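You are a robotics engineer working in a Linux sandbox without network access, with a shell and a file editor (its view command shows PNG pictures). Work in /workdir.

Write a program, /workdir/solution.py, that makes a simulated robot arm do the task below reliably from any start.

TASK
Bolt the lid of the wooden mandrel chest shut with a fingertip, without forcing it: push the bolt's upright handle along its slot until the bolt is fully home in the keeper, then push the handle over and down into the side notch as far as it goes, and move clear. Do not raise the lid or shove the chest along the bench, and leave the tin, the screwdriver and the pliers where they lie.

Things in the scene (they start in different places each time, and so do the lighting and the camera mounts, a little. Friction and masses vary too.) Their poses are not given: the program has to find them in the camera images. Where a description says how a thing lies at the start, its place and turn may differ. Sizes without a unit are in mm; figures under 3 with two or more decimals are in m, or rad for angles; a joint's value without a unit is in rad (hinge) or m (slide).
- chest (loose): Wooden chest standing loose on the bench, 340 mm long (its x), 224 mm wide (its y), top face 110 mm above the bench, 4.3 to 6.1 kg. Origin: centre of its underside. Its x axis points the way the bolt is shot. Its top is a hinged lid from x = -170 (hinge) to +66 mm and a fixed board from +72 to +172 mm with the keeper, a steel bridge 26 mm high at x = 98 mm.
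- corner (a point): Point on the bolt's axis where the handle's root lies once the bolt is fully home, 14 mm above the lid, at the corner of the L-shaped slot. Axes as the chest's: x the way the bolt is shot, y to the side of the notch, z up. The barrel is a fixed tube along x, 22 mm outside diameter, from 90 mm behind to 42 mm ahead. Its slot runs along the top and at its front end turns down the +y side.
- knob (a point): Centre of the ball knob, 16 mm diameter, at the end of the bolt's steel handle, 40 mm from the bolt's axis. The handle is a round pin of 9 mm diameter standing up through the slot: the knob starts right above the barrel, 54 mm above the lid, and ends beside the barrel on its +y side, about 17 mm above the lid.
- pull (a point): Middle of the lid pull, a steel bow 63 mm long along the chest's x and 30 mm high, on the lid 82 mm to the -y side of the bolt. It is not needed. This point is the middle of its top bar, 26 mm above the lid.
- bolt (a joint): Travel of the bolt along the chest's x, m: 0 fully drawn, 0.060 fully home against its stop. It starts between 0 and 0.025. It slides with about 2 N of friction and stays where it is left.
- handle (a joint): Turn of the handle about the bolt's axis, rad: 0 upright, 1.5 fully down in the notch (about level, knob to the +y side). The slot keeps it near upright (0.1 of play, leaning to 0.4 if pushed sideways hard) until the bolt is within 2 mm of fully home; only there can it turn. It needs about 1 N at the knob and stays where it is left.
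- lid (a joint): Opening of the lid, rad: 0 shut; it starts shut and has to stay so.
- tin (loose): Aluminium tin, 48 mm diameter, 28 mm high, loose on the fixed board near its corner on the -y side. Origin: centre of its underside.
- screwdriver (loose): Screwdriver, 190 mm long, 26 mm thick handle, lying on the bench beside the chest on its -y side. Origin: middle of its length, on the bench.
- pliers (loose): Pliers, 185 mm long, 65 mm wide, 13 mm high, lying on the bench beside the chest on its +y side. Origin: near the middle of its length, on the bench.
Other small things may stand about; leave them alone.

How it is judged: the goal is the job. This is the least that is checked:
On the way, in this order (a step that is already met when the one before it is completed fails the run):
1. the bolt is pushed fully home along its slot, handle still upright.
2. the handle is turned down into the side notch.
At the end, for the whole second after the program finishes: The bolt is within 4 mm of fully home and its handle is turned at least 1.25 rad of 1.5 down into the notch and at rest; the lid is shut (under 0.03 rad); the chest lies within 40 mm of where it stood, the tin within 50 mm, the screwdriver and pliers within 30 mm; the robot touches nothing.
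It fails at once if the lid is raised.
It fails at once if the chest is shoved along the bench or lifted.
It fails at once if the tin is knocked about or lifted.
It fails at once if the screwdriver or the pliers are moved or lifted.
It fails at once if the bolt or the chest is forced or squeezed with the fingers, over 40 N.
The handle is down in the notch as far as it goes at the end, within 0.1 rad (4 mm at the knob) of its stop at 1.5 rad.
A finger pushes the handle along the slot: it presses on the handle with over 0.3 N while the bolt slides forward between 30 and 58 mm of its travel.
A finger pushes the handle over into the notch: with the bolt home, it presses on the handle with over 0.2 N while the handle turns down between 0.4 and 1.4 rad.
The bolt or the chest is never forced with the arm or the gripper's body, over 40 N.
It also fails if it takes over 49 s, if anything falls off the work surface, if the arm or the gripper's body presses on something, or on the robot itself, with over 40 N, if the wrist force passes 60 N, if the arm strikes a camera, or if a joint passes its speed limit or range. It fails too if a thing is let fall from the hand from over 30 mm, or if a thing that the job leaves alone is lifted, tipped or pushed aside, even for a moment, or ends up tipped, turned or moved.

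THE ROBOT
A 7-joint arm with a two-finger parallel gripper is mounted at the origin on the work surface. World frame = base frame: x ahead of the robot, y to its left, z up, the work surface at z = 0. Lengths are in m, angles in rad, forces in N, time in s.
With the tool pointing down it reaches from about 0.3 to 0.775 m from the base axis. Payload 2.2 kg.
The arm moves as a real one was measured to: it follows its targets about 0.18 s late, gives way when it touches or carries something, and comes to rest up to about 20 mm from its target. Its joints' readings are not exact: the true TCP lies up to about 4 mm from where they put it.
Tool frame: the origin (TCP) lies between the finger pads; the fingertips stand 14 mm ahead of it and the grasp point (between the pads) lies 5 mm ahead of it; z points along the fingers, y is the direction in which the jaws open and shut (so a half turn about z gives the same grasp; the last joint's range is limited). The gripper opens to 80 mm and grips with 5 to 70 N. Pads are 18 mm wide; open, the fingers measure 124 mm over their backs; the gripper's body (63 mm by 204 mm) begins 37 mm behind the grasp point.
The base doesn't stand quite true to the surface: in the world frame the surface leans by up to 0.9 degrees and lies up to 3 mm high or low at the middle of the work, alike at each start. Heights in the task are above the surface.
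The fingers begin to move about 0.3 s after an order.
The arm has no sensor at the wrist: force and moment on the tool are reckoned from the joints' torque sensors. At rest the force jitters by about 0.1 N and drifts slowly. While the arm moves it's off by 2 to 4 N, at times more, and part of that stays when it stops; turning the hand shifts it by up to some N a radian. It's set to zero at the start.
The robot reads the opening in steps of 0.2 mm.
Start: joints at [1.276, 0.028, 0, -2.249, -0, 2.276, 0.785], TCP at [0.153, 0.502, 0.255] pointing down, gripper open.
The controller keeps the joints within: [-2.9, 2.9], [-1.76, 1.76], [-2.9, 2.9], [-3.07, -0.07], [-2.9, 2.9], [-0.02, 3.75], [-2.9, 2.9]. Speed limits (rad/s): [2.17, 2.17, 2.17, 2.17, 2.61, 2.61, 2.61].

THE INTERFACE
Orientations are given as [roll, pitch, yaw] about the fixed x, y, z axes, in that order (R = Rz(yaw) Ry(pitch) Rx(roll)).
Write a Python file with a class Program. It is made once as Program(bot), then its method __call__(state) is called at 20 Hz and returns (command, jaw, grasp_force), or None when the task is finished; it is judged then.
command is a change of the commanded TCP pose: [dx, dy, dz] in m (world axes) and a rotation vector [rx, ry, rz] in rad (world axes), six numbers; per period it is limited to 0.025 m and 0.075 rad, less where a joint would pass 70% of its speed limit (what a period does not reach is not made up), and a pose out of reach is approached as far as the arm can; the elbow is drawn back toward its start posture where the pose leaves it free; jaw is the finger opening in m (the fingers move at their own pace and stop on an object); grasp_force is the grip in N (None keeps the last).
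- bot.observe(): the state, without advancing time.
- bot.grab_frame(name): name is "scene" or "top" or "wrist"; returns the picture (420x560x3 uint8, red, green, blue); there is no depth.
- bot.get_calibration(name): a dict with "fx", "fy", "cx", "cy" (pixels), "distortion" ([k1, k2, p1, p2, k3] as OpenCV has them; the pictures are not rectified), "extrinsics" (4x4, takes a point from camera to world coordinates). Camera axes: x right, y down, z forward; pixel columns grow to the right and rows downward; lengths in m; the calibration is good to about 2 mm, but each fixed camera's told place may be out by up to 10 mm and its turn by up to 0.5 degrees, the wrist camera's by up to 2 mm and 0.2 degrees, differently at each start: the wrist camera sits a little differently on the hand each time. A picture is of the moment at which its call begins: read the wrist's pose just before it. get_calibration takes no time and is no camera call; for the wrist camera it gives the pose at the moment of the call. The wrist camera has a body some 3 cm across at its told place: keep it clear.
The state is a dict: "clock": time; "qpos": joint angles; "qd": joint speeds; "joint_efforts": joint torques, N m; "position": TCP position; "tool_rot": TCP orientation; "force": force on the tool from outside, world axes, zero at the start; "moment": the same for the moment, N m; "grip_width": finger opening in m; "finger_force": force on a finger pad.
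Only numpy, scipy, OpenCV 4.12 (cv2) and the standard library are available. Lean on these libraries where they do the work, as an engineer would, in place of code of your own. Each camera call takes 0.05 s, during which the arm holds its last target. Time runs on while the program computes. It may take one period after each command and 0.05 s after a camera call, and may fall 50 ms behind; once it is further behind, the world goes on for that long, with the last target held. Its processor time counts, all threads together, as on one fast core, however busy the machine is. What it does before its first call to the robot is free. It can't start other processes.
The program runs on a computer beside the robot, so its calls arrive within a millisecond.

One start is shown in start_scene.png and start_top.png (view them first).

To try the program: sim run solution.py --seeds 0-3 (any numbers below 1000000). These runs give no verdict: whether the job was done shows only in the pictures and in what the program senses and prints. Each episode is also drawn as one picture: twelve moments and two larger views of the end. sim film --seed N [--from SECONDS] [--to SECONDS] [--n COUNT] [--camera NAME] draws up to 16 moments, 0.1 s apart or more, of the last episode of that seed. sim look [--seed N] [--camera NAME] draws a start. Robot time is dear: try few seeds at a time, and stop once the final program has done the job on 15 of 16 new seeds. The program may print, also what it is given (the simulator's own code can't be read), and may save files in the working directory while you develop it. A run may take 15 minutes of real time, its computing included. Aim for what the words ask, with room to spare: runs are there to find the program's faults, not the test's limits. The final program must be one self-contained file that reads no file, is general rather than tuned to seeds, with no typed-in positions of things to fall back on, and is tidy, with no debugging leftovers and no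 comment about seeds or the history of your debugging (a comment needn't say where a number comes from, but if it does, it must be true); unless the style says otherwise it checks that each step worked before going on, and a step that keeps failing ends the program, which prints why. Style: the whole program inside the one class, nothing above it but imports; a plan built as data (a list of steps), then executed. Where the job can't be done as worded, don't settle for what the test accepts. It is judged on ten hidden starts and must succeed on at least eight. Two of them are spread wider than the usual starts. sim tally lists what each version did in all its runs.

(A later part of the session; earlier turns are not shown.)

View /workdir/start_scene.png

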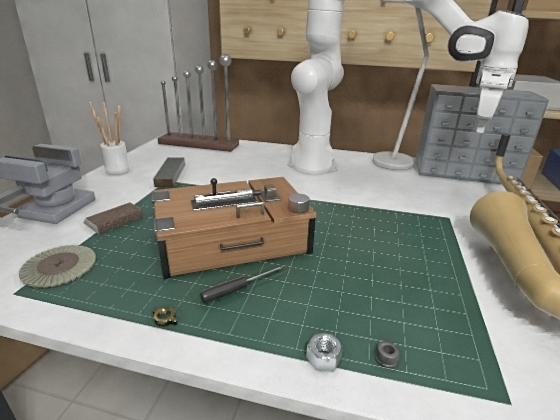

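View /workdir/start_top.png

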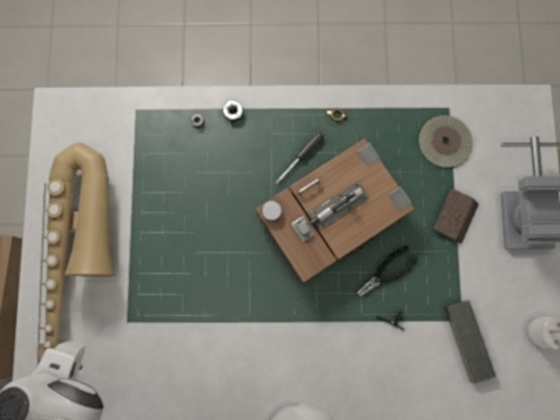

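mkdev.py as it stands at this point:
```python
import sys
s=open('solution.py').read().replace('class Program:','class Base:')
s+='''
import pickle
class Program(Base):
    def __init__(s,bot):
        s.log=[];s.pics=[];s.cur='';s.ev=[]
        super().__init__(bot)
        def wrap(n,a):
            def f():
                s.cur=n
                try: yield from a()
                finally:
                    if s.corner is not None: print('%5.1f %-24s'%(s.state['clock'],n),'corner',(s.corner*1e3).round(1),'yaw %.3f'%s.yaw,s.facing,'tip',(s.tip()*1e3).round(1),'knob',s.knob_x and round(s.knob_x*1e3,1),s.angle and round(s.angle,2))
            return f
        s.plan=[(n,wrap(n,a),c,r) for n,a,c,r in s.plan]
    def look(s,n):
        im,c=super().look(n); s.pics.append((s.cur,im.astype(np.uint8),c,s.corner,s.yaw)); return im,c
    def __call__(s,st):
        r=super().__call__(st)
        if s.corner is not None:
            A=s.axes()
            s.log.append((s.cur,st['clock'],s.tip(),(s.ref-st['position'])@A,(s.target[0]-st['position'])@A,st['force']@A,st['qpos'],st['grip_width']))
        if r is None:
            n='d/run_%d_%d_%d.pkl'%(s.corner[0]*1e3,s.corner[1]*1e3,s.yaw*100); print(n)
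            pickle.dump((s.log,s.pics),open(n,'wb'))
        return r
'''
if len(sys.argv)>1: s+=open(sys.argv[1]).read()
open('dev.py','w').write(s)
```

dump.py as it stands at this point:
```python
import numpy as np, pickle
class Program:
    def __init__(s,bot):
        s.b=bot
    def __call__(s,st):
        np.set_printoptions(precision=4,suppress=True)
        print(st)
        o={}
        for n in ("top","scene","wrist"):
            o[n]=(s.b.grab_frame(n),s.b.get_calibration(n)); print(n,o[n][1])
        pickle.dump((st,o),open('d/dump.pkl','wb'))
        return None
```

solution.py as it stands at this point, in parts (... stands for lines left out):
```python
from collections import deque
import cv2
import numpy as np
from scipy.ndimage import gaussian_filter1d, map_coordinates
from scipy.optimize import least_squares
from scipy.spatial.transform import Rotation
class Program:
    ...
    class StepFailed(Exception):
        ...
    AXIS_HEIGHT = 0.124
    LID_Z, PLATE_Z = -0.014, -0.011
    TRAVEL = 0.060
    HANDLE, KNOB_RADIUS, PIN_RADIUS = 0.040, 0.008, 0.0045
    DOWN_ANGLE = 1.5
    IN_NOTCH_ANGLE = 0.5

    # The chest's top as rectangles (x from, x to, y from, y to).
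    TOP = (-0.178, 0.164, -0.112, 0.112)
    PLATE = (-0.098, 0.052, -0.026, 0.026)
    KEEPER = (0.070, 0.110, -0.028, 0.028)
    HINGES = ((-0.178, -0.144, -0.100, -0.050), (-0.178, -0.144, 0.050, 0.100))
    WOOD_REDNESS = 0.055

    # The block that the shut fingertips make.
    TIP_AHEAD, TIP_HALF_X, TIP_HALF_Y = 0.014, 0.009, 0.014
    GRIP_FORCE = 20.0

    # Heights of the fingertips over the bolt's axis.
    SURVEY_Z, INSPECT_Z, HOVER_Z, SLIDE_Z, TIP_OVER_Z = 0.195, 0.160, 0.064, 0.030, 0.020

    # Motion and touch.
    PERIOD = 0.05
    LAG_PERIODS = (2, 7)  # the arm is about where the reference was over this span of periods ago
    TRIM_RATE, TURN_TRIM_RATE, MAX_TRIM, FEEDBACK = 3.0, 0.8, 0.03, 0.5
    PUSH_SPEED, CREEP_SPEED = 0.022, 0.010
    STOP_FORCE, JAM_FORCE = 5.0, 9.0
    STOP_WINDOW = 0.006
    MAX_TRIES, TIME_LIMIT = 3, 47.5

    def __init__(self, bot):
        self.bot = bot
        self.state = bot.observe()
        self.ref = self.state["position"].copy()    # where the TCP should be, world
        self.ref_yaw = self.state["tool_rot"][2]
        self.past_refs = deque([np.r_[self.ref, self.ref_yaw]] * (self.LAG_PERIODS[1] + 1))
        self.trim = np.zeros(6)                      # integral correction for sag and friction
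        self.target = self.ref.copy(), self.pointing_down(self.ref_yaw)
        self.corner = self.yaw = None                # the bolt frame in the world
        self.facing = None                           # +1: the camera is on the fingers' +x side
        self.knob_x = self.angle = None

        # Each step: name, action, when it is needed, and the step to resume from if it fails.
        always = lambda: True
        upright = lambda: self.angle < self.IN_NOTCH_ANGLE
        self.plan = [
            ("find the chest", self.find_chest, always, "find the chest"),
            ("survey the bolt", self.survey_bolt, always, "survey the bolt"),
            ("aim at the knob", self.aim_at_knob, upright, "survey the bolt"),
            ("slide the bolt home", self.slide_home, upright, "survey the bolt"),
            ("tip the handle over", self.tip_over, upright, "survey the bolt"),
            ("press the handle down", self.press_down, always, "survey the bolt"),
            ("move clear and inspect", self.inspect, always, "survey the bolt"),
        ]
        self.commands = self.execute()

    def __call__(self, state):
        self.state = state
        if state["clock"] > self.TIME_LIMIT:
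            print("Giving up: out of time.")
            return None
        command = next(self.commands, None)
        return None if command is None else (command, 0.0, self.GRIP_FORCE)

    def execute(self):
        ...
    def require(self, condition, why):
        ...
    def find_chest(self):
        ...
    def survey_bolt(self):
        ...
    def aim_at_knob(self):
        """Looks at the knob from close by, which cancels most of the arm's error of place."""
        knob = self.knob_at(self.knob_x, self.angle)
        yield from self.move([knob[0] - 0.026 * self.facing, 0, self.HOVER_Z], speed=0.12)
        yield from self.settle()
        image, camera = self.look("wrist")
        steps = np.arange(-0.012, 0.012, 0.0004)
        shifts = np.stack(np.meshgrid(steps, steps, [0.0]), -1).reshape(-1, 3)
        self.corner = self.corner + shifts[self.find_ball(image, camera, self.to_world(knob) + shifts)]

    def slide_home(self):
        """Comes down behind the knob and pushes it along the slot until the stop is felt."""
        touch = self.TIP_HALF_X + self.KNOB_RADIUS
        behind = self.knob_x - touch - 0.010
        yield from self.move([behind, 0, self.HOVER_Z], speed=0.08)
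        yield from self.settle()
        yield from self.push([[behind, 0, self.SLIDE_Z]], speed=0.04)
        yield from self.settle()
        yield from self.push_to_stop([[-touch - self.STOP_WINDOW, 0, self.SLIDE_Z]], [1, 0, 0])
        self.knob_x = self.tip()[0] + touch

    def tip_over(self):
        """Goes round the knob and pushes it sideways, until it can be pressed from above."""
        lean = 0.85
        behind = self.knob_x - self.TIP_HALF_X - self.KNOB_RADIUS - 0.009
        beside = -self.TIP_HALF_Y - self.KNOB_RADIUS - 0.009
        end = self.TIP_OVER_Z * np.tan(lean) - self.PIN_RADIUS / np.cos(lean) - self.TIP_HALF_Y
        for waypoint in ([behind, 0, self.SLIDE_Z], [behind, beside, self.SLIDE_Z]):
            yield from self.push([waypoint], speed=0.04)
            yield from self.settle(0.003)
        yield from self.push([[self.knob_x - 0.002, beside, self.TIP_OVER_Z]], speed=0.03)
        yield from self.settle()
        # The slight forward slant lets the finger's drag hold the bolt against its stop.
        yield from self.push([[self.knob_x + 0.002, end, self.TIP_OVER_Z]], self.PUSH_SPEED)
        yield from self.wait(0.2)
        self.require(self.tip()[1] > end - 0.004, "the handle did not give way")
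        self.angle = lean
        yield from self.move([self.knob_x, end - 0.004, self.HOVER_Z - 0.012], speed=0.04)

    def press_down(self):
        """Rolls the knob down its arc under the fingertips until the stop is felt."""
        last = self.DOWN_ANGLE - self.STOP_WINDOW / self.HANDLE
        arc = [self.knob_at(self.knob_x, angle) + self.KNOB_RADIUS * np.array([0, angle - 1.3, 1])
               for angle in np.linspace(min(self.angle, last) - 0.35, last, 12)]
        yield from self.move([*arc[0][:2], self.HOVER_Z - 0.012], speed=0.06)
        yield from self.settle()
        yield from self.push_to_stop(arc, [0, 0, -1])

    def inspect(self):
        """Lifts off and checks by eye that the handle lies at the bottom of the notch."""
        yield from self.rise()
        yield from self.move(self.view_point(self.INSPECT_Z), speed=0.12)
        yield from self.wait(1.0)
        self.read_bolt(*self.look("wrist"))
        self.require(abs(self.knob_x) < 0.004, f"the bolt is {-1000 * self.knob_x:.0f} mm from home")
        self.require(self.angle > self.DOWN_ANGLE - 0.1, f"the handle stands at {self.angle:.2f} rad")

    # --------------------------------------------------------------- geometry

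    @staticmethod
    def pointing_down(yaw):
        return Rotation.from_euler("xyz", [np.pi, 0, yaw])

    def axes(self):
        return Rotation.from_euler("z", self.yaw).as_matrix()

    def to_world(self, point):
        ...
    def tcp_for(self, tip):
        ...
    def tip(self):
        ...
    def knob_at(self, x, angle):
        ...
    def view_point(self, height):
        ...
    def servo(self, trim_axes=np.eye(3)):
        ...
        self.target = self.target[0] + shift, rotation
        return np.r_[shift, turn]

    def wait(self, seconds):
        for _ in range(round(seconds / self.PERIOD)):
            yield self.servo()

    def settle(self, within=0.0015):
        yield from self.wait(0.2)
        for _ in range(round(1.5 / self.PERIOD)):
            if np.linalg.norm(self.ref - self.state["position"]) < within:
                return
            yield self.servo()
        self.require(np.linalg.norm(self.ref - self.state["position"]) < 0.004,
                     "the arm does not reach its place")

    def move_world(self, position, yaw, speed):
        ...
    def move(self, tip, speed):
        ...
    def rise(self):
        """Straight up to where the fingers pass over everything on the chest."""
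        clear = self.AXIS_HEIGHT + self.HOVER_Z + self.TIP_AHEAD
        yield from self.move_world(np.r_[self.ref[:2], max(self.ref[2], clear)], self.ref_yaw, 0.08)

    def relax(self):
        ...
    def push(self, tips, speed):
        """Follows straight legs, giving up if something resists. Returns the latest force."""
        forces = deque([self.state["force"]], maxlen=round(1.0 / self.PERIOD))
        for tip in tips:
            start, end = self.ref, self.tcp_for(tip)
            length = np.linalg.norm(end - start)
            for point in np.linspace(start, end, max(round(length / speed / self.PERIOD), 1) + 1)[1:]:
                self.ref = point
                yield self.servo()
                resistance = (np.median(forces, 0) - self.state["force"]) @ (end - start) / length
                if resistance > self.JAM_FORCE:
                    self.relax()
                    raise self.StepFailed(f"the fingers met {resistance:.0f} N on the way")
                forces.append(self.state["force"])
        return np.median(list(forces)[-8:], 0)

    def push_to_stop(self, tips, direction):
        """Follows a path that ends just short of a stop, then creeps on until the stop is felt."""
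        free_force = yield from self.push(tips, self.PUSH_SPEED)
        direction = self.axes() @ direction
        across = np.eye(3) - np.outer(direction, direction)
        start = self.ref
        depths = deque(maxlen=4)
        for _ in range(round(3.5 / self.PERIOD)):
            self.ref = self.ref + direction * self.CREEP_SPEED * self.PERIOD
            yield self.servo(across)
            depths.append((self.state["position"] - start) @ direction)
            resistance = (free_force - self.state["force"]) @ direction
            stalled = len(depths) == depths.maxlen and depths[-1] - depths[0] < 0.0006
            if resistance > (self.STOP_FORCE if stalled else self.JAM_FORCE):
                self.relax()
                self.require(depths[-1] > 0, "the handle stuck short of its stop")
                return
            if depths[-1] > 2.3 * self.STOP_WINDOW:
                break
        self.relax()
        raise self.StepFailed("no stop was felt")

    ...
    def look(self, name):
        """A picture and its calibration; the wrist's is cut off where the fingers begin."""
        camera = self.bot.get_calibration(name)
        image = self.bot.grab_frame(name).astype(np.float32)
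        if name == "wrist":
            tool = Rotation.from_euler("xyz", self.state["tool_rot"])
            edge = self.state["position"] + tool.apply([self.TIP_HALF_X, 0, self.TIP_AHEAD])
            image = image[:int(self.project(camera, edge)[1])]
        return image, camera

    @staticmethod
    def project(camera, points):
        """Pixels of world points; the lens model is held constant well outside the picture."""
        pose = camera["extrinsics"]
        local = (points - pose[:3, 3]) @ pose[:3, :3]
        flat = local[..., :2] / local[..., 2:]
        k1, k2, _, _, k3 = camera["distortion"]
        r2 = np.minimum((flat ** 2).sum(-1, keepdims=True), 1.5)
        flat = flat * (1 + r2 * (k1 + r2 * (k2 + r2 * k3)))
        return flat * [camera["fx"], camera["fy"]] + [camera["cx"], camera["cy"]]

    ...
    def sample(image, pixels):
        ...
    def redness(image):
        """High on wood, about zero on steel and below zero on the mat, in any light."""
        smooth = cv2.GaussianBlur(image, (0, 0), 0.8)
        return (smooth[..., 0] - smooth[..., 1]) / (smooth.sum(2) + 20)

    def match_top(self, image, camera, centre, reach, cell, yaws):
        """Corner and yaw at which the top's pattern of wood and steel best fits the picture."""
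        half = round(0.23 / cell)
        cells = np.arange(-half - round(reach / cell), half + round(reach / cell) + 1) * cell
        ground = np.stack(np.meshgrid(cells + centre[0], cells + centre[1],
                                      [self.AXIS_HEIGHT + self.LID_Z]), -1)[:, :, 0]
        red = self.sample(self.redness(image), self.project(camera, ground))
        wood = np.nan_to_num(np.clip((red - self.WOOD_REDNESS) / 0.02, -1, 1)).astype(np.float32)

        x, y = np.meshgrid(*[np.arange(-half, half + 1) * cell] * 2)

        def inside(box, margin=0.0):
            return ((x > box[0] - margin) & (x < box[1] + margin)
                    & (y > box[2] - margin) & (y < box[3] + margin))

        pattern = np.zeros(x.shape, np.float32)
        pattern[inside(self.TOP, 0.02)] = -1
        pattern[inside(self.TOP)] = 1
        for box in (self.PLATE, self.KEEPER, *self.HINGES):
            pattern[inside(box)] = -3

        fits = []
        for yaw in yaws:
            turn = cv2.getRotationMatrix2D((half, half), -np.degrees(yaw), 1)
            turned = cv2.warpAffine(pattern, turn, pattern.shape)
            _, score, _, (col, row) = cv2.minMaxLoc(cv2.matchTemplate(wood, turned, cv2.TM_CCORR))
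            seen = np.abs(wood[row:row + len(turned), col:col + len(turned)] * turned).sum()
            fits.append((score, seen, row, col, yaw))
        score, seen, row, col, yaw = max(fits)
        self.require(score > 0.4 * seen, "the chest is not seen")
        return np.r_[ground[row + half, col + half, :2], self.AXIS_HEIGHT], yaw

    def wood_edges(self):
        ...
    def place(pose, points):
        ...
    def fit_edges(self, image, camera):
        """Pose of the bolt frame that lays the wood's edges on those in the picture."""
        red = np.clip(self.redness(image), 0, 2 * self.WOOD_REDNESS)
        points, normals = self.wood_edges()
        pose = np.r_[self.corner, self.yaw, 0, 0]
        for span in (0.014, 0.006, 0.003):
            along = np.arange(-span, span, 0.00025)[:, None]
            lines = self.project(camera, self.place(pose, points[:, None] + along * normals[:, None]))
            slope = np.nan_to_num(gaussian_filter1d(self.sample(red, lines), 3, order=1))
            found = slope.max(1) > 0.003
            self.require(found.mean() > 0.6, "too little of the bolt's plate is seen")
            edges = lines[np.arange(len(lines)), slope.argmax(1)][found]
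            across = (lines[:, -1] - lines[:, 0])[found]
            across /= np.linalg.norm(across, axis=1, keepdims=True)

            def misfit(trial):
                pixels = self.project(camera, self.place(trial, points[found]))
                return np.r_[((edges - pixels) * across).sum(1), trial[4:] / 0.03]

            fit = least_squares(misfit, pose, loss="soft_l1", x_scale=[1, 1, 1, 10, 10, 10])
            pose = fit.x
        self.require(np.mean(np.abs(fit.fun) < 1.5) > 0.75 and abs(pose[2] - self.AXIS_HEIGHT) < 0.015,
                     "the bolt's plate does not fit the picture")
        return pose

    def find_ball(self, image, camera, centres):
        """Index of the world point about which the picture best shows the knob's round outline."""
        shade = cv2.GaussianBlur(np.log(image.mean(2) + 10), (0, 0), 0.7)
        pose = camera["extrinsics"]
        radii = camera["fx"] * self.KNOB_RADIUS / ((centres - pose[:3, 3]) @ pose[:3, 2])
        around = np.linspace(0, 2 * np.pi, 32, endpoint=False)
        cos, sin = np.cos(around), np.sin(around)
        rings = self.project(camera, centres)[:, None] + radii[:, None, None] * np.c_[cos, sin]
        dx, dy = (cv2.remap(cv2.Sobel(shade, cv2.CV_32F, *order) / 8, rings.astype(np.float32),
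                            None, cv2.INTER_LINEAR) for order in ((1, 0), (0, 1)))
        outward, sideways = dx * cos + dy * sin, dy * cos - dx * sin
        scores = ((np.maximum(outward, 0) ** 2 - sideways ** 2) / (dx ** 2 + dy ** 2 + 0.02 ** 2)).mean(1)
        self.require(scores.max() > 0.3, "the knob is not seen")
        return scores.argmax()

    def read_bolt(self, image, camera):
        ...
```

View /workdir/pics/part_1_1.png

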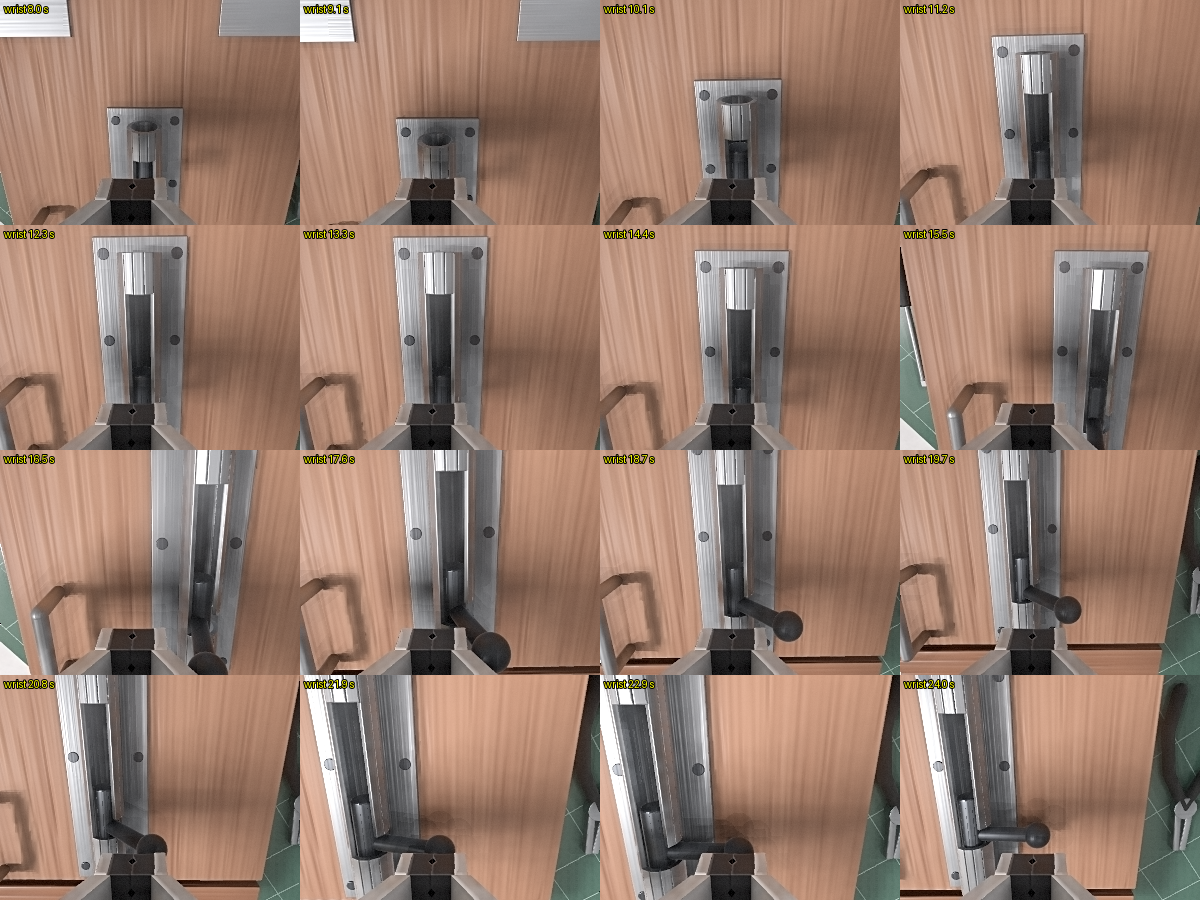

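```bash
cd /workdir; python3 - <<'E'
s=open('solution.py').read()
def rep(a,b):
    global s
    assert s.count(a)==1,a
    s=s.replace(a,b)
rep("= 0.014, 0.009, 0.014","= 0.014, 0.0075, 0.014")
rep("tool.apply([self.TIP_HALF_X, 0, self.TIP_AHEAD])","tool.apply([self.TIP_HALF_X + 0.002, 0, self.TIP_AHEAD])")
rep("STOP_FORCE, JAM_FORCE = 5.0, 9.0","STOP_FORCE, JAM_FORCE = 4.0, 8.0")
rep("MAX_TRIES, TIME_LIMIT = 3, 47.5","MAX_TRIES, TIME_LIMIT = 3, 45.5")
rep("3.0, 0.8, 0.03, 0.5","3.0, 0.8, 0.04, 0.5")
rep("""    SURVEY_Z, INSPECT_Z, HOVER_Z, SLIDE_Z, TIP_OVER_Z = 0.195, 0.160, 0.064, 0.030, 0.020
""","""    SURVEY_Z, INSPECT_Z = 0.195, 0.160
    HOVER_Z, OVER_LEANING_Z = 0.064, 0.052
    SLIDE_Z, TIP_OVER_Z = 0.030, 0.020
""")
s=s.replace("self.HOVER_Z - 0.012","self.OVER_LEANING_Z")
rep("""    STOP_WINDOW = 0.006
""","""    STOP_WINDOW = 0.006  # a stop is felt for from this far short of where it should be
""")
a=s.index("        self.ref = self.state[\"position\"].copy()    #");b=s.index("        # Each step")
s=s[:a]+'''        self.ref = self.state["position"].copy()  # where the TCP should be, world
        self.ref_yaw = self.state["tool_rot"][2]
        self.past_refs = deque([np.r_[self.ref, self.ref_yaw]] * (self.LAG_PERIODS[1] + 1))
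        self.trim = np.zeros(6)                   # integral correction for sag and friction
        self.target = self.ref.copy(), self.pointing_down(self.ref_yaw)
        self.corner = self.yaw = None             # the bolt frame in the world
        self.hand_turn = None                     # the hand's yaw less the bolt's
        self.facing = None                        # +1 or -1: the side, in x, that the camera is on
        self.knob_x = self.angle = None           # the handle's place along the slot, and its turn
        self.out_of_time = False

'''+s[b:]
rep("self.aim_at_knob, upright","self.aim_at_knob, always")
rep("""        if state["clock"] > self.TIME_LIMIT:
            print("Giving up: out of time.")
            return None
""","""        if state["clock"] > self.TIME_LIMIT and not self.out_of_time:
            print("Giving up: out of time.")
            self.out_of_time = True
            self.commands = self.rise()
""")
rep("""        behind = self.knob_x - touch - 0.010
        yield from self.move([behind, 0, self.HOVER_Z], speed=0.08)
        yield from self.settle()
        yield from self.push([[behind, 0, self.SLIDE_Z]], speed=0.04)
        yield from self.settle()
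        yield from self.push_to_stop([[-touch - self.STOP_WINDOW, 0, self.SLIDE_Z]], [1, 0, 0])
""","""        x, y, _ = self.knob_at(self.knob_x, self.angle) - [touch + 0.013, 0, 0]
        yield from self.move([x, y, self.HOVER_Z], speed=0.05)
        yield from self.settle(0.003)
        yield from self.push([[x, y, self.SLIDE_Z]], speed=0.04)
        yield from self.settle(0.002)
        yield from self.push_to_stop([[-touch - self.STOP_WINDOW, y, self.SLIDE_Z]], [1, 0, 0])
""")
rep("- self.KNOB_RADIUS - 0.009\n        beside","- self.KNOB_RADIUS - 0.010\n        beside")
rep("[[self.knob_x - 0.002, beside","[[self.knob_x - 0.001, beside")
rep("[[self.knob_x + 0.002, end, self.TIP_OVER_Z]], self.PUSH_SPEED)","[[self.knob_x + 0.001, end, self.TIP_OVER_Z]], speed=0.016)")
rep("self.DOWN_ANGLE - 0.1,","self.DOWN_ANGLE - 0.15,")
rep('''"""Lifts off and checks by eye that the handle lies at the bottom of the notch."""''','''"""Lifts off and checks by eye that the handle has stayed down in the notch."""''')
rep("2.3 * self.STOP_WINDOW","2.5 * self.STOP_WINDOW")
rep("""    def settle(self, within=0.0015):
""","""    def settle(self, within=0.002):
""")
rep("self.settle(0.002)","self.settle()")
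rep("""< 0.004,
                     "the arm""","""< 0.005,
                     "the arm""")
rep("""        clear = self.AXIS_HEIGHT + self.HOVER_Z + self.TIP_AHEAD
""","""        clear = self.AXIS_HEIGHT + self.HOVER_Z + self.TIP_AHEAD
""")
open('solution.py','w').write(s)
E
cat > t7.py <<'E'
import pickle,glob,cv2,numpy as np,re
src=open('solution.py').read()
src=src.replace('        self.require(score > 0.4','        print("top %.2f"%(score/seen),end=" ")\n        self.require(score > 0.4').replace('        self.require(scores.max()','        print("ball %.2f"%scores.max(),end=" ")\n        self.require(scores.max()').replace('        self.require(np.mean(np.abs','        print("found %.2f inl %.2f"%(found.mean(),np.mean(np.abs(fit.fun) < 1.5)),end=" ")\n        self.require(np.mean(np.abs')
exec(src)
st,o=pickle.load(open('d/dump.pkl','rb'))
class B:
    def observe(s): return st
p=Program(B())
import sys
for f in sorted(glob.glob('d/run_*')):
  for gain in eval(sys.argv[1]):
    try:
      for n,im,cal,c,y in pickle.load(open(f,'rb'))[1]:
        im=np.clip(im.astype(np.float32)*np.float32(gain),0,255); p.corner,p.yaw=c,y
        if n[:4]=='find': p.match_top(im,cal,(.55,0),.45,.005,np.radians(np.arange(0,360,5)))
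        if n[:4]=='surv':
            p.corner,p.yaw=p.match_top(im,cal,c[:2],.06,.003,y+np.radians(np.arange(-8,9,2))); p.read_bolt(im,cal); print('%.1f %.2f'%(p.knob_x*1e3,p.angle),end=' ')
        if n[:3]=='aim':
            t=np.arange(-0.012, 0.012, 0.0004); sh=np.stack(np.meshgrid(t,t,[0.]),-1).reshape(-1,3); print((sh[p.find_ball(im,cal,p.to_world(p.knob_at(p.knob_x,p.angle))+sh)][:2]*1e3).round(1),end=' ')
        if n[:4]=='move': p.read_bolt(im,cal); print('%.1f %.2f'%(p.knob_x*1e3,p.angle),end='')
        print('|',end=' ')
    except Program.StepFailed as e: print('FAIL',e,end='')
    print()
E
python3 t7.py "[1,.5,1.5,(.92,1,1.08),(1.1,1,.9)]"
```

```text
top 0.92 | top 0.97 found 1.00 inl 0.98 ball 0.61 -45.5 0.01 | ball 0.55 [-0.   5.6] | found 0.99 inl 0.98 ball 0.68 0.0 1.45| 
top 0.92 | top 0.97 found 1.00 inl 0.99 ball 0.61 -45.5 0.01 | ball 0.55 [-0.   5.6] | found 0.99 inl 0.98 ball 0.69 0.5 1.49| 
top 0.91 | top 0.97 found 1.00 inl 0.98 ball 0.60 -45.5 0.02 | ball 0.56 [-0.4  6. ] | found 0.99 inl 0.98 ball 0.68 0.5 1.49| 
top 0.85 | top 0.92 found 1.00 inl 0.90 ball 0.62 -44.5 0.01 | ball 0.60 [0.4 5.2] | found 0.99 inl 0.92 ball 0.68 0.0 1.42| 
top 0.76 | top 0.93 found 1.00 inl 0.99 ball 0.60 -46.0 0.01 | ball 0.59 [-0.8  5.6] | found 0.99 inl 0.98 ball 0.69 -0.5 1.43| 
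top 0.91 | top 0.97 found 1.00 inl 1.00 ball 0.51 -56.0 0.01 | ball 0.63 [2.  5.6] | found 0.99 inl 1.00 ball 0.62 0.0 1.45| 
top 0.90 | top 0.97 found 1.00 inl 1.00 ball 0.52 -57.5 0.01 | ball 0.64 [0.4 5.6] | found 0.99 inl 1.00 ball 0.61 0.0 1.45| 
top 0.91 | top 0.97 found 1.00 inl 1.00 ball 0.52 -56.0 0.01 | ball 0.63 [2.  5.6] | found 0.99 inl 1.00 ball 0.62 0.0 1.45| 
top 0.57 | top 0.68 found 0.99 inl 0.65 FAIL the bolt's plate does not fit the picture
top 0.78 | top 0.92 found 1.00 inl 1.00 ball 0.51 -56.5 0.01 | ball 0.61 [1.2 5.2] | found 0.99 inl 1.00 ball 0.62 -0.5 1.40| 
top 0.92 | top 0.96 found 0.99 inl 1.00 ball 0.58 -52.0 0.05 | ball 0.60 [-3.2  5.6] | found 0.99 inl 1.00 ball 0.54 0.5 1.49| 
top 0.92 | top 0.96 found 0.98 inl 1.00 ball 0.57 -51.5 0.05 | ball 0.58 [-2.8  5.6] | found 0.99 inl 1.00 ball 0.54 0.0 1.45| 
top 0.91 | top 0.95 found 0.99 inl 1.00 ball 0.57 -52.0 0.05 | ball 0.60 [-3.2  5.6] | found 0.99 inl 1.00 ball 0.53 0.5 1.49| 
top 0.81 | top 0.92 found 1.00 inl 0.92 ball 0.56 -50.5 0.05 | ball 0.55 [-2.4  6.8] | found 0.98 inl 1.00 ball 0.52 0.0 1.43| 
top 0.82 | top 0.92 found 0.96 inl 1.00 ball 0.49 -52.0 0.04 | ball 0.56 [-2.8  5.2] | found 0.99 inl 1.00 ball 0.53 0.5 1.51| 
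top 0.93 | top 0.95 found 1.00 inl 0.97 ball 0.51 -38.5 0.01 | ball 0.59 [-1.6  4. ] | found 0.92 inl 0.95 ball 0.65 1.0 1.42| 
top 0.93 | top 0.95 found 1.00 inl 0.97 ball 0.52 -40.0 -0.01 | ball 0.64 [0.4 4. ] | found 0.92 inl 0.91 ball 0.64 0.5 1.51| 
top 0.93 | top 0.95 found 1.00 inl 0.97 ball 0.52 -40.0 -0.01 | ball 0.66 [0.4 4. ] | found 0.92 inl 0.95 ball 0.66 1.0 1.43| 
top 0.85 | top 0.80 found 0.99 inl 0.96 ball 0.53 -41.0 -0.01 | ball 0.65 [1.2 3.6] | found 0.90 inl 0.94 ball 0.65 0.5 1.39| 
top 0.80 | top 0.92 found 1.00 inl 0.97 ball 0.54 -38.5 -0.02 | ball 0.60 [-1.2  4.8] | found 0.92 inl 0.94 ball 0.66 1.0 1.49| 
top 0.92 | top 0.95 found 1.00 inl 1.00 ball 0.54 -44.0 0.04 | ball 0.68 [0.4 4.8] | found 0.99 inl 0.98 ball 0.64 0.5 1.46| 
top 0.92 | top 0.95 found 1.00 inl 1.00 ball 0.54 -44.0 0.04 | ball 0.67 [0.4 4.8] | found 0.99 inl 0.98 ball 0.64 0.5 1.45| 
top 0.92 | top 0.95 found 1.00 inl 1.00 ball 0.54 -44.0 0.04 | ball 0.68 [0.4 4.8] | found 0.99 inl 0.93 ball 0.64 0.5 1.46| 
top 0.71 | top 0.84 found 0.99 inl 0.81 ball 0.53 -41.5 0.04 | ball 0.63 [-0.8  7.2] | found 0.99 inl 0.98 ball 0.62 0.5 1.43| 
top 0.75 | top 0.89 found 1.00 inl 1.00 ball 0.52 -44.5 0.04 | ball 0.58 [0.8 4.4] | found 0.98 inl 0.98 ball 0.65 0.0 1.43|
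```

```bash
cd /workdir; python3 - <<'E'
s=open('solution.py').read()
a="        red = np.clip(self.redness(image), 0, 2 * self.WOOD_REDNESS)\n"
assert a in s
s=s.replace(a,"""        red = self.redness(image)
        wood = np.percentile(red, 70)  # the lid fills most of the picture
        red = np.clip(red, wood - 0.12, wood - 0.02)
""")
s=s.replace('below zero on the mat, in any light.','below zero on the mat, in light or shade.')
open('solution.py','w').write(s)
import pickle,glob,numpy as np
from solution import Program
for f in glob.glob('d/run_*'):
    im=pickle.load(open(f,'rb'))[1][1][1]; print(np.percentile(Program.redness(im.astype(np.float32)),[50,70,90]))
E
python3 t7.py "[1,.5,(.92,1,1.08),(1.1,1,.9)]"
```

```text
[0.01675392 0.09203853 0.1002763 ]
[0.01998866 0.0817097  0.08745983]
[0.02886116 0.09360432 0.10194819]
[0.0249419  0.08746279 0.0937517 ]
[0.01924307 0.09288435 0.10035174]
top 0.92 | top 0.97 found 1.00 inl 0.98 ball 0.61 -46.0 0.01 | ball 0.59 [-0.8  5.6] | found 0.99 inl 0.98 ball 0.69 0.5 1.51| 
top 0.92 | top 0.97 found 1.00 inl 0.99 ball 0.59 -46.0 0.02 | ball 0.60 [-1.2  5.6] | found 0.99 inl 0.98 ball 0.68 -0.5 1.43| 
top 0.85 | top 0.92 found 1.00 inl 0.97 ball 0.59 -46.0 0.02 | ball 0.60 [-1.2  5.6] | found 0.99 inl 0.98 ball 0.68 -0.5 1.43| 
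top 0.76 | top 0.93 found 1.00 inl 0.98 ball 0.61 -46.0 0.01 | ball 0.59 [-0.8  5.6] | found 0.99 inl 0.98 ball 0.69 0.0 1.46| 
top 0.91 | top 0.97 found 1.00 inl 1.00 ball 0.50 -57.0 0.01 | ball 0.60 [0.8 5.2] | found 0.99 inl 1.00 ball 0.62 0.0 1.48| 
top 0.90 | top 0.97 found 1.00 inl 1.00 ball 0.50 -57.0 0.01 | ball 0.59 [0.8 5.6] | found 0.99 inl 1.00 ball 0.62 0.0 1.48| 
top 0.57 | top 0.68 found 1.00 inl 1.00 ball 0.51 -57.0 0.01 | ball 0.60 [0.8 5.2] | found 0.99 inl 1.00 ball 0.62 0.0 1.48| 
top 0.78 | top 0.92 found 1.00 inl 1.00 ball 0.51 -57.0 0.01 | ball 0.59 [0.8 5.2] | found 0.99 inl 1.00 ball 0.62 0.0 1.45| 
top 0.92 | top 0.96 found 0.96 inl 1.00 ball 0.50 -53.5 0.01 | ball 0.53 [-2.   3.6] | found 0.98 inl 1.00 ball 0.54 -0.5 1.43| 
top 0.92 | top 0.96 found 0.96 inl 1.00 ball 0.52 -52.0 0.04 | ball 0.55 [-2.8  5.2] | found 0.98 inl 1.00 ball 0.54 -0.5 1.43| 
top 0.81 | top 0.92 found 0.96 inl 1.00 ball 0.50 -52.0 0.04 | ball 0.56 [-2.8  5.2] | found 0.96 inl 1.00 ball 0.54 -0.5 1.43| 
top 0.82 | top 0.92 found 0.96 inl 1.00 ball 0.53 -52.0 0.05 | ball 0.59 [-3.2  5.6] | found 0.99 inl 1.00 ball 0.54 -0.5 1.43| 
top 0.93 | top 0.95 found 1.00 inl 0.97 ball 0.52 -38.5 -0.01 | ball 0.65 [-1.2  4.4] | found 0.90 inl 0.95 ball 0.66 1.0 1.51| 
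top 0.93 | top 0.95 found 1.00 inl 0.97 ball 0.54 -38.5 -0.02 | ball 0.60 [-1.2  4.8] | found 0.92 inl 0.92 ball 0.66 1.0 1.51| 
top 0.85 | top 0.80 found 0.99 inl 0.98 ball 0.55 -38.5 -0.02 | ball 0.61 [-1.2  4.8] | found 0.90 inl 0.95 ball 0.66 1.0 1.52| 
top 0.80 | top 0.92 found 1.00 inl 0.97 ball 0.53 -39.0 -0.02 | ball 0.64 [-0.4  4.8] | found 0.92 inl 0.94 ball 0.66 1.0 1.51| 
top 0.92 | top 0.95 found 1.00 inl 1.00 ball 0.50 -45.0 0.04 | ball 0.64 [0.8 4. ] | found 0.98 inl 0.98 ball 0.64 -0.5 1.42| 
top 0.92 | top 0.95 found 1.00 inl 1.00 ball 0.49 -45.0 0.04 | ball 0.63 [0.8 4. ] | found 0.98 inl 0.96 ball 0.64 0.5 1.48| 
top 0.71 | top 0.84 found 1.00 inl 1.00 ball 0.50 -45.0 0.04 | ball 0.63 [0.8 4. ] | found 0.98 inl 0.96 ball 0.64 0.0 1.46| 
top 0.75 | top 0.89 found 1.00 inl 1.00 ball 0.51 -44.5 0.04 | ball 0.58 [0.8 4.4] | found 0.98 inl 0.99 ball 0.65 0.0 1.43|
```

```bash
cd /workdir; sed -i 's/np.percentile(red, 70)  # the lid fills most of the picture/np.percentile(red, 80)  # wood fills about half of the picture/; s/WOOD_REDNESS = 0.055/WOOD_REDNESS = 0.045/' solution.py
python3 t7.py "[1,(.92,1,1.08),(1.1,1,.9)]" | cut -c1-150
cat > fault.txt <<'E'
    faulted=False
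    def push_to_stop(s,tips,d):
        if not s.faulted:
            s.faulted=True
            yield from s.push([np.array(tips[0])-[.004,0,0]],s.PUSH_SPEED); yield from s.wait(.4); return
        yield from super().push_to_stop(tips,d)
E
python3 mkdev.py fault.txt; sim run dev.py --seeds 5
```

```text
top 0.90 | top 0.97 found 1.00 inl 0.98 ball 0.61 -46.0 0.01 | ball 0.59 [-0.8  5.6] | found 0.99 inl 0.98 ball 0.69 0.0 1.46| 
top 0.90 | top 0.95 found 1.00 inl 0.97 ball 0.59 -46.0 0.02 | ball 0.60 [-1.2  5.6] | found 0.99 inl 0.98 ball 0.69 -0.5 1.43| 
top 0.65 | top 0.87 found 1.00 inl 0.98 ball 0.61 -46.0 0.01 | ball 0.59 [-0.8  5.6] | found 0.99 inl 0.98 ball 0.69 -0.5 1.42| 
top 0.91 | top 0.97 found 1.00 inl 1.00 ball 0.47 -56.5 0.02 | ball 0.63 [1.6 6. ] | found 0.99 inl 1.00 ball 0.62 0.0 1.48| 
top 0.80 | top 0.93 found 1.00 inl 1.00 ball 0.49 -57.0 0.01 | ball 0.60 [0.8 5.2] | found 0.99 inl 1.00 ball 0.62 0.0 1.48| 
top 0.63 | top 0.82 found 1.00 inl 1.00 ball 0.51 -56.5 0.01 | ball 0.61 [1.2 5.2] | found 0.99 inl 1.00 ball 0.62 0.5 1.48| 
top 0.91 | top 0.95 found 0.96 inl 1.00 ball 0.56 -52.0 0.05 | ball 0.60 [-3.2  5.6] | found 0.99 inl 1.00 ball 0.54 0.0 1.46| 
top 0.89 | top 0.96 found 0.96 inl 1.00 ball 0.52 -52.0 0.05 | ball 0.60 [-3.2  5.6] | found 0.98 inl 1.00 ball 0.54 -0.5 1.43| 
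top 0.75 | top 0.87 found 0.99 inl 1.00 ball 0.58 -52.0 0.05 | ball 0.59 [-3.2  5.6] | found 0.99 inl 1.00 ball 0.55 -0.5 1.43| 
top 0.91 | top 0.95 found 1.00 inl 0.97 ball 0.52 -39.0 -0.02 | ball 0.64 [-0.4  4.8] | found 0.92 inl 0.94 ball 0.65 1.0 1.51| 
top 0.91 | top 0.91 found 1.00 inl 0.97 ball 0.55 -38.5 -0.02 | ball 0.61 [-1.2  4.8] | found 0.90 inl 0.95 ball 0.66 1.0 1.51| 
top 0.69 | top 0.86 found 1.00 inl 0.97 ball 0.56 -39.0 -0.02 | ball 0.64 [-0.4  4.8] | found 0.92 inl 0.94 ball 0.66 1.0 1.49| 
top 0.91 | top 0.96 found 1.00 inl 1.00 ball 0.50 -45.5 0.02 | ball 0.65 [1.6 3.6] | found 0.98 inl 0.98 ball 0.64 0.0 1.45| 
top 0.85 | top 0.93 found 1.00 inl 1.00 ball 0.50 -45.0 0.04 | ball 0.63 [0.8 4. ] | found 0.98 inl 0.98 ball 0.64 -0.5 1.42| 
top 0.58 | top 0.78 found 1.00 inl 1.00 ball 0.54 -44.5 0.04 | ball 0.58 [0.8 4.4] | found 0.98 inl 0.98 ball 0.65 0.5 1.46| 
seed 5: ran (37.5 s)
  peaks (forces smoothed over 0.04 s; joint_speed as a share of its limit): {'wrist_N': 14.29, 'joint_speed': 0.29}
  printed:
      0.6 find the chest           corner [540.  40. 124.] yaw 1.396 1 tip [390.9 461.5 169. ] knob None None
      4.2 survey the bolt          corner [545.7  34.3 123. ] yaw 1.352 1 tip [-29.   -5.2 195.8] knob -58.0 -0.01
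      5.7 aim at the knob          corner [546.5  39.1 123. ] yaw 1.352 1 tip [-89.   -0.   63.6] knob -58.0 -0.01
     10.4 slide the bolt home      corner [546.5  39.1 123. ] yaw 1.352 1 tip [-25.   -0.7  29.6] knob -9.5 -0.01
     15.6 tip the handle over      corner [546.5  39.1 123. ] yaw 1.352 1 tip [ -9.  -10.5  19.7] knob -9.5 -0.01
    Step 'tip the handle over' failed: the fingers met 8 N on the way.
     17.6 survey the bolt          corner [545.6  34.2 122.9] yaw 1.352 1 tip [-28.7  -7.3 191.9] knob -6.5 0.17
     18.9 aim at the knob          corner [545.6  38.6 122.9] yaw 1.352 1 tip [-37.   -0.8  64.6] knob -6.5 0.17
     23.6 slide the bolt home      corner [545.6  38.6 122.9] yaw 1.352 1 tip [-15.2   6.4  30.1] knob 0.3 0.17
     29.2 tip the handle over      corner [545.6  38.6 122.9] yaw 1.352 1 tip [ 2.   2.4 48.5] knob 0.3 0.85
     33.5 press the handle down    corner [545.6  38.6 122.9] yaw 1.352 1 tip [ 0.4 41.1 12.7] knob 0.3 0.85
     36.1 move clear and inspect   corner [545.6  35.9 122.7] yaw 1.354 1 tip [-31.1  -8.1 160.9] knob 1.0 1.48
    Bolted: the handle is seen 1.48 rad down in the notch.
    d/run_545_35_135.pkl
seed 5 drawn, picture: /workdir/pics/film_10_5.png
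1 run
```

```bash
cd /workdir; python3 - <<'E'
s=open('solution.py').read()
a=s.index('        """Pixels of world points; the lens');b=s.index("    @staticmethod\n    def sample")
s=s[:a]+'''        """Pixels of an array of world points."""
        view = np.linalg.inv(camera["extrinsics"])
        matrix = np.array([[camera["fx"], 0, camera["cx"]], [0, camera["fy"], camera["cy"]], [0, 0, 1]])
        pixels, _ = cv2.projectPoints(np.ascontiguousarray(points).reshape(-1, 3),
                                      cv2.Rodrigues(view[:3, :3])[0], view[:3, 3].copy(),
                                      matrix, np.asarray(camera["distortion"]))
        return pixels.reshape(*points.shape[:-1], 2)

'''+s[b:]
s=s.replace('''"""Follows straight legs, giving up if something resists. Returns the latest force."""''','''"""Follows straight legs, failing if something resists. Returns the force near the end."""''')
open('solution.py','w').write(s)
E
time python3 t7.py "[1]"; sed -n 1,290p solution.py
```

```text
top 0.90 | top 0.97 found 1.00 inl 0.98 ball 0.61 -46.0 0.01 | ball 0.59 [-0.8  5.6] | found 0.99 inl 0.98 ball 0.69 0.0 1.46| 
top 0.91 | top 0.97 found 1.00 inl 1.00 ball 0.47 -56.5 0.02 | ball 0.63 [1.6 6. ] | found 0.99 inl 1.00 ball 0.62 0.0 1.48| 
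top 0.91 | top 0.95 found 0.96 inl 1.00 ball 0.56 -52.0 0.05 | ball 0.60 [-3.2  5.6] | found 0.99 inl 1.00 ball 0.54 0.0 1.46| 
top 0.93 | top 0.94 found 1.00 inl 1.00 ball 0.83 -58.0 -0.01 | ball 0.67 [0.8 4.8] | top 0.94 found 1.00 inl 1.00 ball 0.86 -6.5 0.17 | ball 0.87 [-0.   4.4] | found 0.99 inl 1.00 ball 0.67 1.0 1.48| 
top 0.91 | top 0.95 found 1.00 inl 0.97 ball 0.52 -39.0 -0.02 | ball 0.64 [-0.4  4.8] | found 0.92 inl 0.94 ball 0.65 1.0 1.51| 
top 0.91 | top 0.96 found 1.00 inl 1.00 ball 0.50 -45.5 0.02 | ball 0.65 [1.6 3.6] | found 0.98 inl 0.98 ball 0.64 0.0 1.45| 
from collections import deque

import cv2
import numpy as np
from scipy.ndimage import gaussian_filter1d, map_coordinates
from scipy.optimize import least_squares
from scipy.spatial.transform import Rotation


class Program:
    """Shoots the chest's bolt and turns its handle down with the tips of the shut fingers.

    Unless called "world", points are in the bolt frame: origin at the corner of the slot,
    x the way the bolt is shot, y toward the notch, z up. Units are m, rad, N and s.
    """

    class StepFailed(Exception):
        """A step did not do what it should; the message says why."""

    # The bolt.
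    AXIS_HEIGHT = 0.124
    LID_Z, PLATE_Z = -0.014, -0.011
    TRAVEL = 0.060
    HANDLE, KNOB_RADIUS, PIN_RADIUS = 0.040, 0.008, 0.0045
    DOWN_ANGLE = 1.5
    IN_NOTCH_ANGLE = 0.5

    # The chest's top as rectangles (x from, x to, y from, y to).
    TOP = (-0.178, 0.164, -0.112, 0.112)
    PLATE = (-0.098, 0.052, -0.026, 0.026)
    KEEPER = (0.070, 0.110, -0.028, 0.028)
    HINGES = ((-0.178, -0.144, -0.100, -0.050), (-0.178, -0.144, 0.050, 0.100))
    WOOD_REDNESS = 0.045

    # The block that the shut fingertips make.
    TIP_AHEAD, TIP_HALF_X, TIP_HALF_Y = 0.014, 0.0075, 0.014
    GRIP_FORCE = 20.0

    # Heights of the fingertips over the bolt's axis.
    SURVEY_Z, INSPECT_Z = 0.195, 0.160
    HOVER_Z, OVER_LEANING_Z = 0.064, 0.052
    SLIDE_Z, TIP_OVER_Z = 0.030, 0.020

    # Motion and touch.
    PERIOD = 0.05
    LAG_PERIODS = (2, 7)  # the arm is about where the reference was over this span of periods ago
    TRIM_RATE, TURN_TRIM_RATE, MAX_TRIM, FEEDBACK = 3.0, 0.8, 0.04, 0.5
    PUSH_SPEED, CREEP_SPEED = 0.022, 0.010
    STOP_FORCE, JAM_FORCE = 4.0, 8.0
    STOP_WINDOW = 0.006  # a stop is felt for from this far short of where it should be
    MAX_TRIES, TIME_LIMIT = 3, 45.5

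    def __init__(self, bot):
        self.bot = bot
        self.state = bot.observe()
        self.ref = self.state["position"].copy()  # where the TCP should be, world
        self.ref_yaw = self.state["tool_rot"][2]
        self.past_refs = deque([np.r_[self.ref, self.ref_yaw]] * (self.LAG_PERIODS[1] + 1))
        self.trim = np.zeros(6)                   # integral correction for sag and friction
        self.target = self.ref.copy(), self.pointing_down(self.ref_yaw)
        self.corner = self.yaw = None             # the bolt frame in the world
        self.hand_turn = None                     # the hand's yaw less the bolt's
        self.facing = None                        # +1 or -1: the side, in x, that the camera is on
        self.knob_x = self.angle = None           # the handle's place along the slot, and its turn
        self.out_of_time = False

        # Each step: name, action, when it is needed, and the step to resume from if it fails.
        always = lambda: True
        upright = lambda: self.angle < self.IN_NOTCH_ANGLE
        self.plan = [
            ("find the chest", self.find_chest, always, "find the chest"),
            ("survey the bolt", self.survey_bolt, always, "survey the bolt"),
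            ("aim at the knob", self.aim_at_knob, always, "survey the bolt"),
            ("slide the bolt home", self.slide_home, upright, "survey the bolt"),
            ("tip the handle over", self.tip_over, upright, "survey the bolt"),
            ("press the handle down", self.press_down, always, "survey the bolt"),
            ("move clear and inspect", self.inspect, always, "survey the bolt"),
        ]
        self.commands = self.execute()

    def __call__(self, state):
        self.state = state
        if state["clock"] > self.TIME_LIMIT and not self.out_of_time:
            print("Giving up: out of time.")
            self.out_of_time = True
            self.commands = self.rise()
        command = next(self.commands, None)
        return None if command is None else (command, 0.0, self.GRIP_FORCE)

    def execute(self):
        names = [step[0] for step in self.plan]
        failures = dict.fromkeys(names, 0)
        index = 0
        while index < len(self.plan):
            name, action, needed, resume_from = self.plan[index]
            try:
                if needed():
                    yield from action()
                index += 1
            except self.StepFailed as why:
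                failures[name] += 1
                print(f"Step '{name}' failed: {why}.")
                yield from self.rise()
                if failures[name] == self.MAX_TRIES:
                    print(f"Giving up: '{name}' failed {self.MAX_TRIES} times.")
                    return
                index = names.index(resume_from)
        print(f"Bolted: the handle is seen {self.angle:.2f} rad down in the notch.")

    def require(self, condition, why):
        if not condition:
            raise self.StepFailed(why)

    # ------------------------------------------------------------------ steps

    def find_chest(self):
        """Places the chest roughly from the top camera, and lifts the hand for the way there."""
        image, camera = self.look("top")
        self.corner, self.yaw = self.match_top(
            image, camera, centre=(0.55, 0.0), reach=0.45, cell=0.005,
            yaws=np.radians(np.arange(0, 360, 5)))
        # Of the two hand turns that line up with the bolt, take the one nearer the middle of
        # the last joint's range.
        middle = np.arctan2(self.corner[1], self.corner[0]) + np.pi / 4
        half_turns = round((self.yaw - middle) / np.pi)
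        self.hand_turn = -half_turns * np.pi
        self.facing = -1 if half_turns % 2 else 1
        lifted = np.r_[self.ref[:2], self.AXIS_HEIGHT + self.SURVEY_Z + self.TIP_AHEAD]
        yield from self.move_world(lifted, self.ref_yaw, speed=0.15)

    def survey_bolt(self):
        """Measures the bolt frame and the handle with the wrist camera."""
        yield from self.move(self.view_point(self.SURVEY_Z), speed=0.22)
        yield from self.wait(0.8)
        image, camera = self.look("wrist")
        self.corner, self.yaw = self.match_top(
            image, camera, centre=self.corner[:2], reach=0.06, cell=0.003,
            yaws=self.yaw + np.radians(np.arange(-8, 9, 2)))
        self.read_bolt(image, camera)

    def aim_at_knob(self):
        """Looks at the knob from close by, which cancels most of the arm's error of place."""
        knob = self.knob_at(self.knob_x, self.angle)
        yield from self.move([knob[0] - 0.026 * self.facing, 0, self.HOVER_Z], speed=0.12)
        yield from self.settle()
        image, camera = self.look("wrist")
        steps = np.arange(-0.012, 0.012, 0.0004)
        shifts = np.stack(np.meshgrid(steps, steps, [0.0]), -1).reshape(-1, 3)
        self.corner = self.corner + shifts[self.find_ball(image, camera, self.to_world(knob) + shifts)]

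    def slide_home(self):
        """Comes down behind the knob and pushes it along the slot until the stop is felt."""
        touch = self.TIP_HALF_X + self.KNOB_RADIUS
        x, y, _ = self.knob_at(self.knob_x, self.angle) - [touch + 0.013, 0, 0]
        yield from self.move([x, y, self.HOVER_Z], speed=0.05)
        yield from self.settle(0.003)
        yield from self.push([[x, y, self.SLIDE_Z]], speed=0.04)
        yield from self.settle()
        yield from self.push_to_stop([[-touch - self.STOP_WINDOW, y, self.SLIDE_Z]], [1, 0, 0])
        self.knob_x = self.tip()[0] + touch

    def tip_over(self):
        """Goes round the knob and pushes it sideways, until it can be pressed from above."""
        lean = 0.85
        behind = self.knob_x - self.TIP_HALF_X - self.KNOB_RADIUS - 0.010
        beside = -self.TIP_HALF_Y - self.KNOB_RADIUS - 0.009
        end = self.TIP_OVER_Z * np.tan(lean) - self.PIN_RADIUS / np.cos(lean) - self.TIP_HALF_Y
        for waypoint in ([behind, 0, self.SLIDE_Z], [behind, beside, self.SLIDE_Z]):
            yield from self.push([waypoint], speed=0.04)
            yield from self.settle(0.003)
        yield from self.push([[self.knob_x - 0.001, beside, self.TIP_OVER_Z]], speed=0.03)
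        yield from self.settle()
        # The slight forward slant lets the finger's drag hold the bolt against its stop.
        yield from self.push([[self.knob_x + 0.001, end, self.TIP_OVER_Z]], speed=0.016)
        yield from self.wait(0.2)
        self.require(self.tip()[1] > end - 0.004, "the handle did not give way")
        self.angle = lean
        yield from self.move([self.knob_x, end - 0.004, self.OVER_LEANING_Z], speed=0.04)

    def press_down(self):
        """Rolls the knob down its arc under the fingertips until the stop is felt."""
        last = self.DOWN_ANGLE - self.STOP_WINDOW / self.HANDLE
        arc = [self.knob_at(self.knob_x, angle) + self.KNOB_RADIUS * np.array([0, angle - 1.3, 1])
               for angle in np.linspace(min(self.angle, last) - 0.35, last, 12)]
        yield from self.move([*arc[0][:2], self.OVER_LEANING_Z], speed=0.06)
        yield from self.settle()
        yield from self.push_to_stop(arc, [0, 0, -1])

    def inspect(self):
        """Lifts off and checks by eye that the handle has stayed down in the notch."""
        yield from self.rise()
        yield from self.move(self.view_point(self.INSPECT_Z), speed=0.12)
        yield from self.wait(1.0)
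        self.read_bolt(*self.look("wrist"))
        self.require(abs(self.knob_x) < 0.004, f"the bolt is {-1000 * self.knob_x:.0f} mm from home")
        self.require(self.angle > self.DOWN_ANGLE - 0.15, f"the handle stands at {self.angle:.2f} rad")

    # --------------------------------------------------------------- geometry

    @staticmethod
    def pointing_down(yaw):
        return Rotation.from_euler("xyz", [np.pi, 0, yaw])

    def axes(self):
        return Rotation.from_euler("z", self.yaw).as_matrix()

    def to_world(self, point):
        return self.corner + self.axes() @ point

    def tcp_for(self, tip):
        """World TCP position that puts the fingertips at a point."""
        return self.to_world(tip) + [0, 0, self.TIP_AHEAD]

    def tip(self):
        return (self.state["position"] - [0, 0, self.TIP_AHEAD] - self.corner) @ self.axes()

    def knob_at(self, x, angle):
        return np.stack([x, self.HANDLE * np.sin(angle), self.HANDLE * np.cos(angle)], -1)

    def view_point(self, height):
        """From here the wrist camera has the whole plate in view, clear of the fingers."""
        return [np.mean(self.PLATE[:2]) - 0.010 * self.facing, -0.010, height]

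    # ----------------------------------------------------------------- motion

    def servo(self, trim_axes=np.eye(3)):
        """One period's command: the reference plus feedback along the given world axes."""
        self.past_refs.appendleft(np.r_[self.ref, self.ref_yaw])
        self.past_refs.pop()
        due = np.mean(list(self.past_refs)[self.LAG_PERIODS[0]:], 0)
        error = trim_axes @ (due[:3] - self.state["position"])
        tool = Rotation.from_euler("xyz", self.state["tool_rot"])
        turn_error = (self.pointing_down(due[3]) * tool.inv()).as_rotvec()
        self.trim += self.PERIOD * np.r_[self.TRIM_RATE * error, self.TURN_TRIM_RATE * turn_error]
        self.trim = np.clip(self.trim, -self.MAX_TRIM, self.MAX_TRIM)

        position = self.ref + self.trim[:3] + self.FEEDBACK * error
        rotation = Rotation.from_rotvec(self.trim[3:]) * self.pointing_down(self.ref_yaw)
        shift = position - self.target[0]
        shift *= min(1.0, 0.024 / max(np.linalg.norm(shift), 1e-9))
        turn = (rotation * self.target[1].inv()).as_rotvec()
        self.target = self.target[0] + shift, rotation
        return np.r_[shift, turn]

    def wait(self, seconds):
        for _ in range(round(seconds / self.PERIOD)):
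            yield self.servo()

    def settle(self, within=0.002):
        yield from self.wait(0.2)
        for _ in range(round(1.5 / self.PERIOD)):
            if np.linalg.norm(self.ref - self.state["position"]) < within:
                return
            yield self.servo()
        self.require(np.linalg.norm(self.ref - self.state["position"]) < 0.005,
                     "the arm does not reach its place")

    def move_world(self, position, yaw, speed):
        """A smooth straight move through free space, at the given mean speed."""
        start, start_yaw = self.ref, self.ref_yaw
        seconds = max(np.linalg.norm(position - start) / speed, abs(yaw - start_yaw) / 0.7, 0.3)
        for t in np.linspace(0, 1, round(seconds / self.PERIOD) + 1)[1:]:
            share = t * t * (3 - 2 * t)
            self.ref = start + share * (position - start)
            self.ref_yaw = start_yaw + share * (yaw - start_yaw)
            yield self.servo()

    def move(self, tip, speed):
        yield from self.move_world(self.tcp_for(tip), self.yaw + self.hand_turn, speed)

    def rise(self):
        """Straight up to where the fingers pass over everything on the chest."""
        clear = self.AXIS_HEIGHT + self.HOVER_Z + self.TIP_AHEAD
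        yield from self.move_world(np.r_[self.ref[:2], max(self.ref[2], clear)], self.ref_yaw, 0.08)

    def relax(self):
        """Drops the reference's lead over the arm, and with it the contact force."""
        self.ref = self.state["position"].copy()
        self.past_refs = deque([np.r_[self.ref, self.ref_yaw]] * len(self.past_refs))

    def push(self, tips, speed):
        """Follows straight legs, failing if something resists. Returns the force near the end."""
        forces = deque([self.state["force"]], maxlen=round(1.0 / self.PERIOD))
        for tip in tips:
            start, end = self.ref, self.tcp_for(tip)
            length = np.linalg.norm(end - start)
            for point in np.linspace(start, end, max(round(length / speed / self.PERIOD), 1) + 1)[1:]:
                self.ref = point
                yield self.servo()
                resistance = (np.median(forces, 0) - self.state["force"]) @ (end - start) / length

real	0m1.839s
user	0m2.268s
sys	0m0.173s
```

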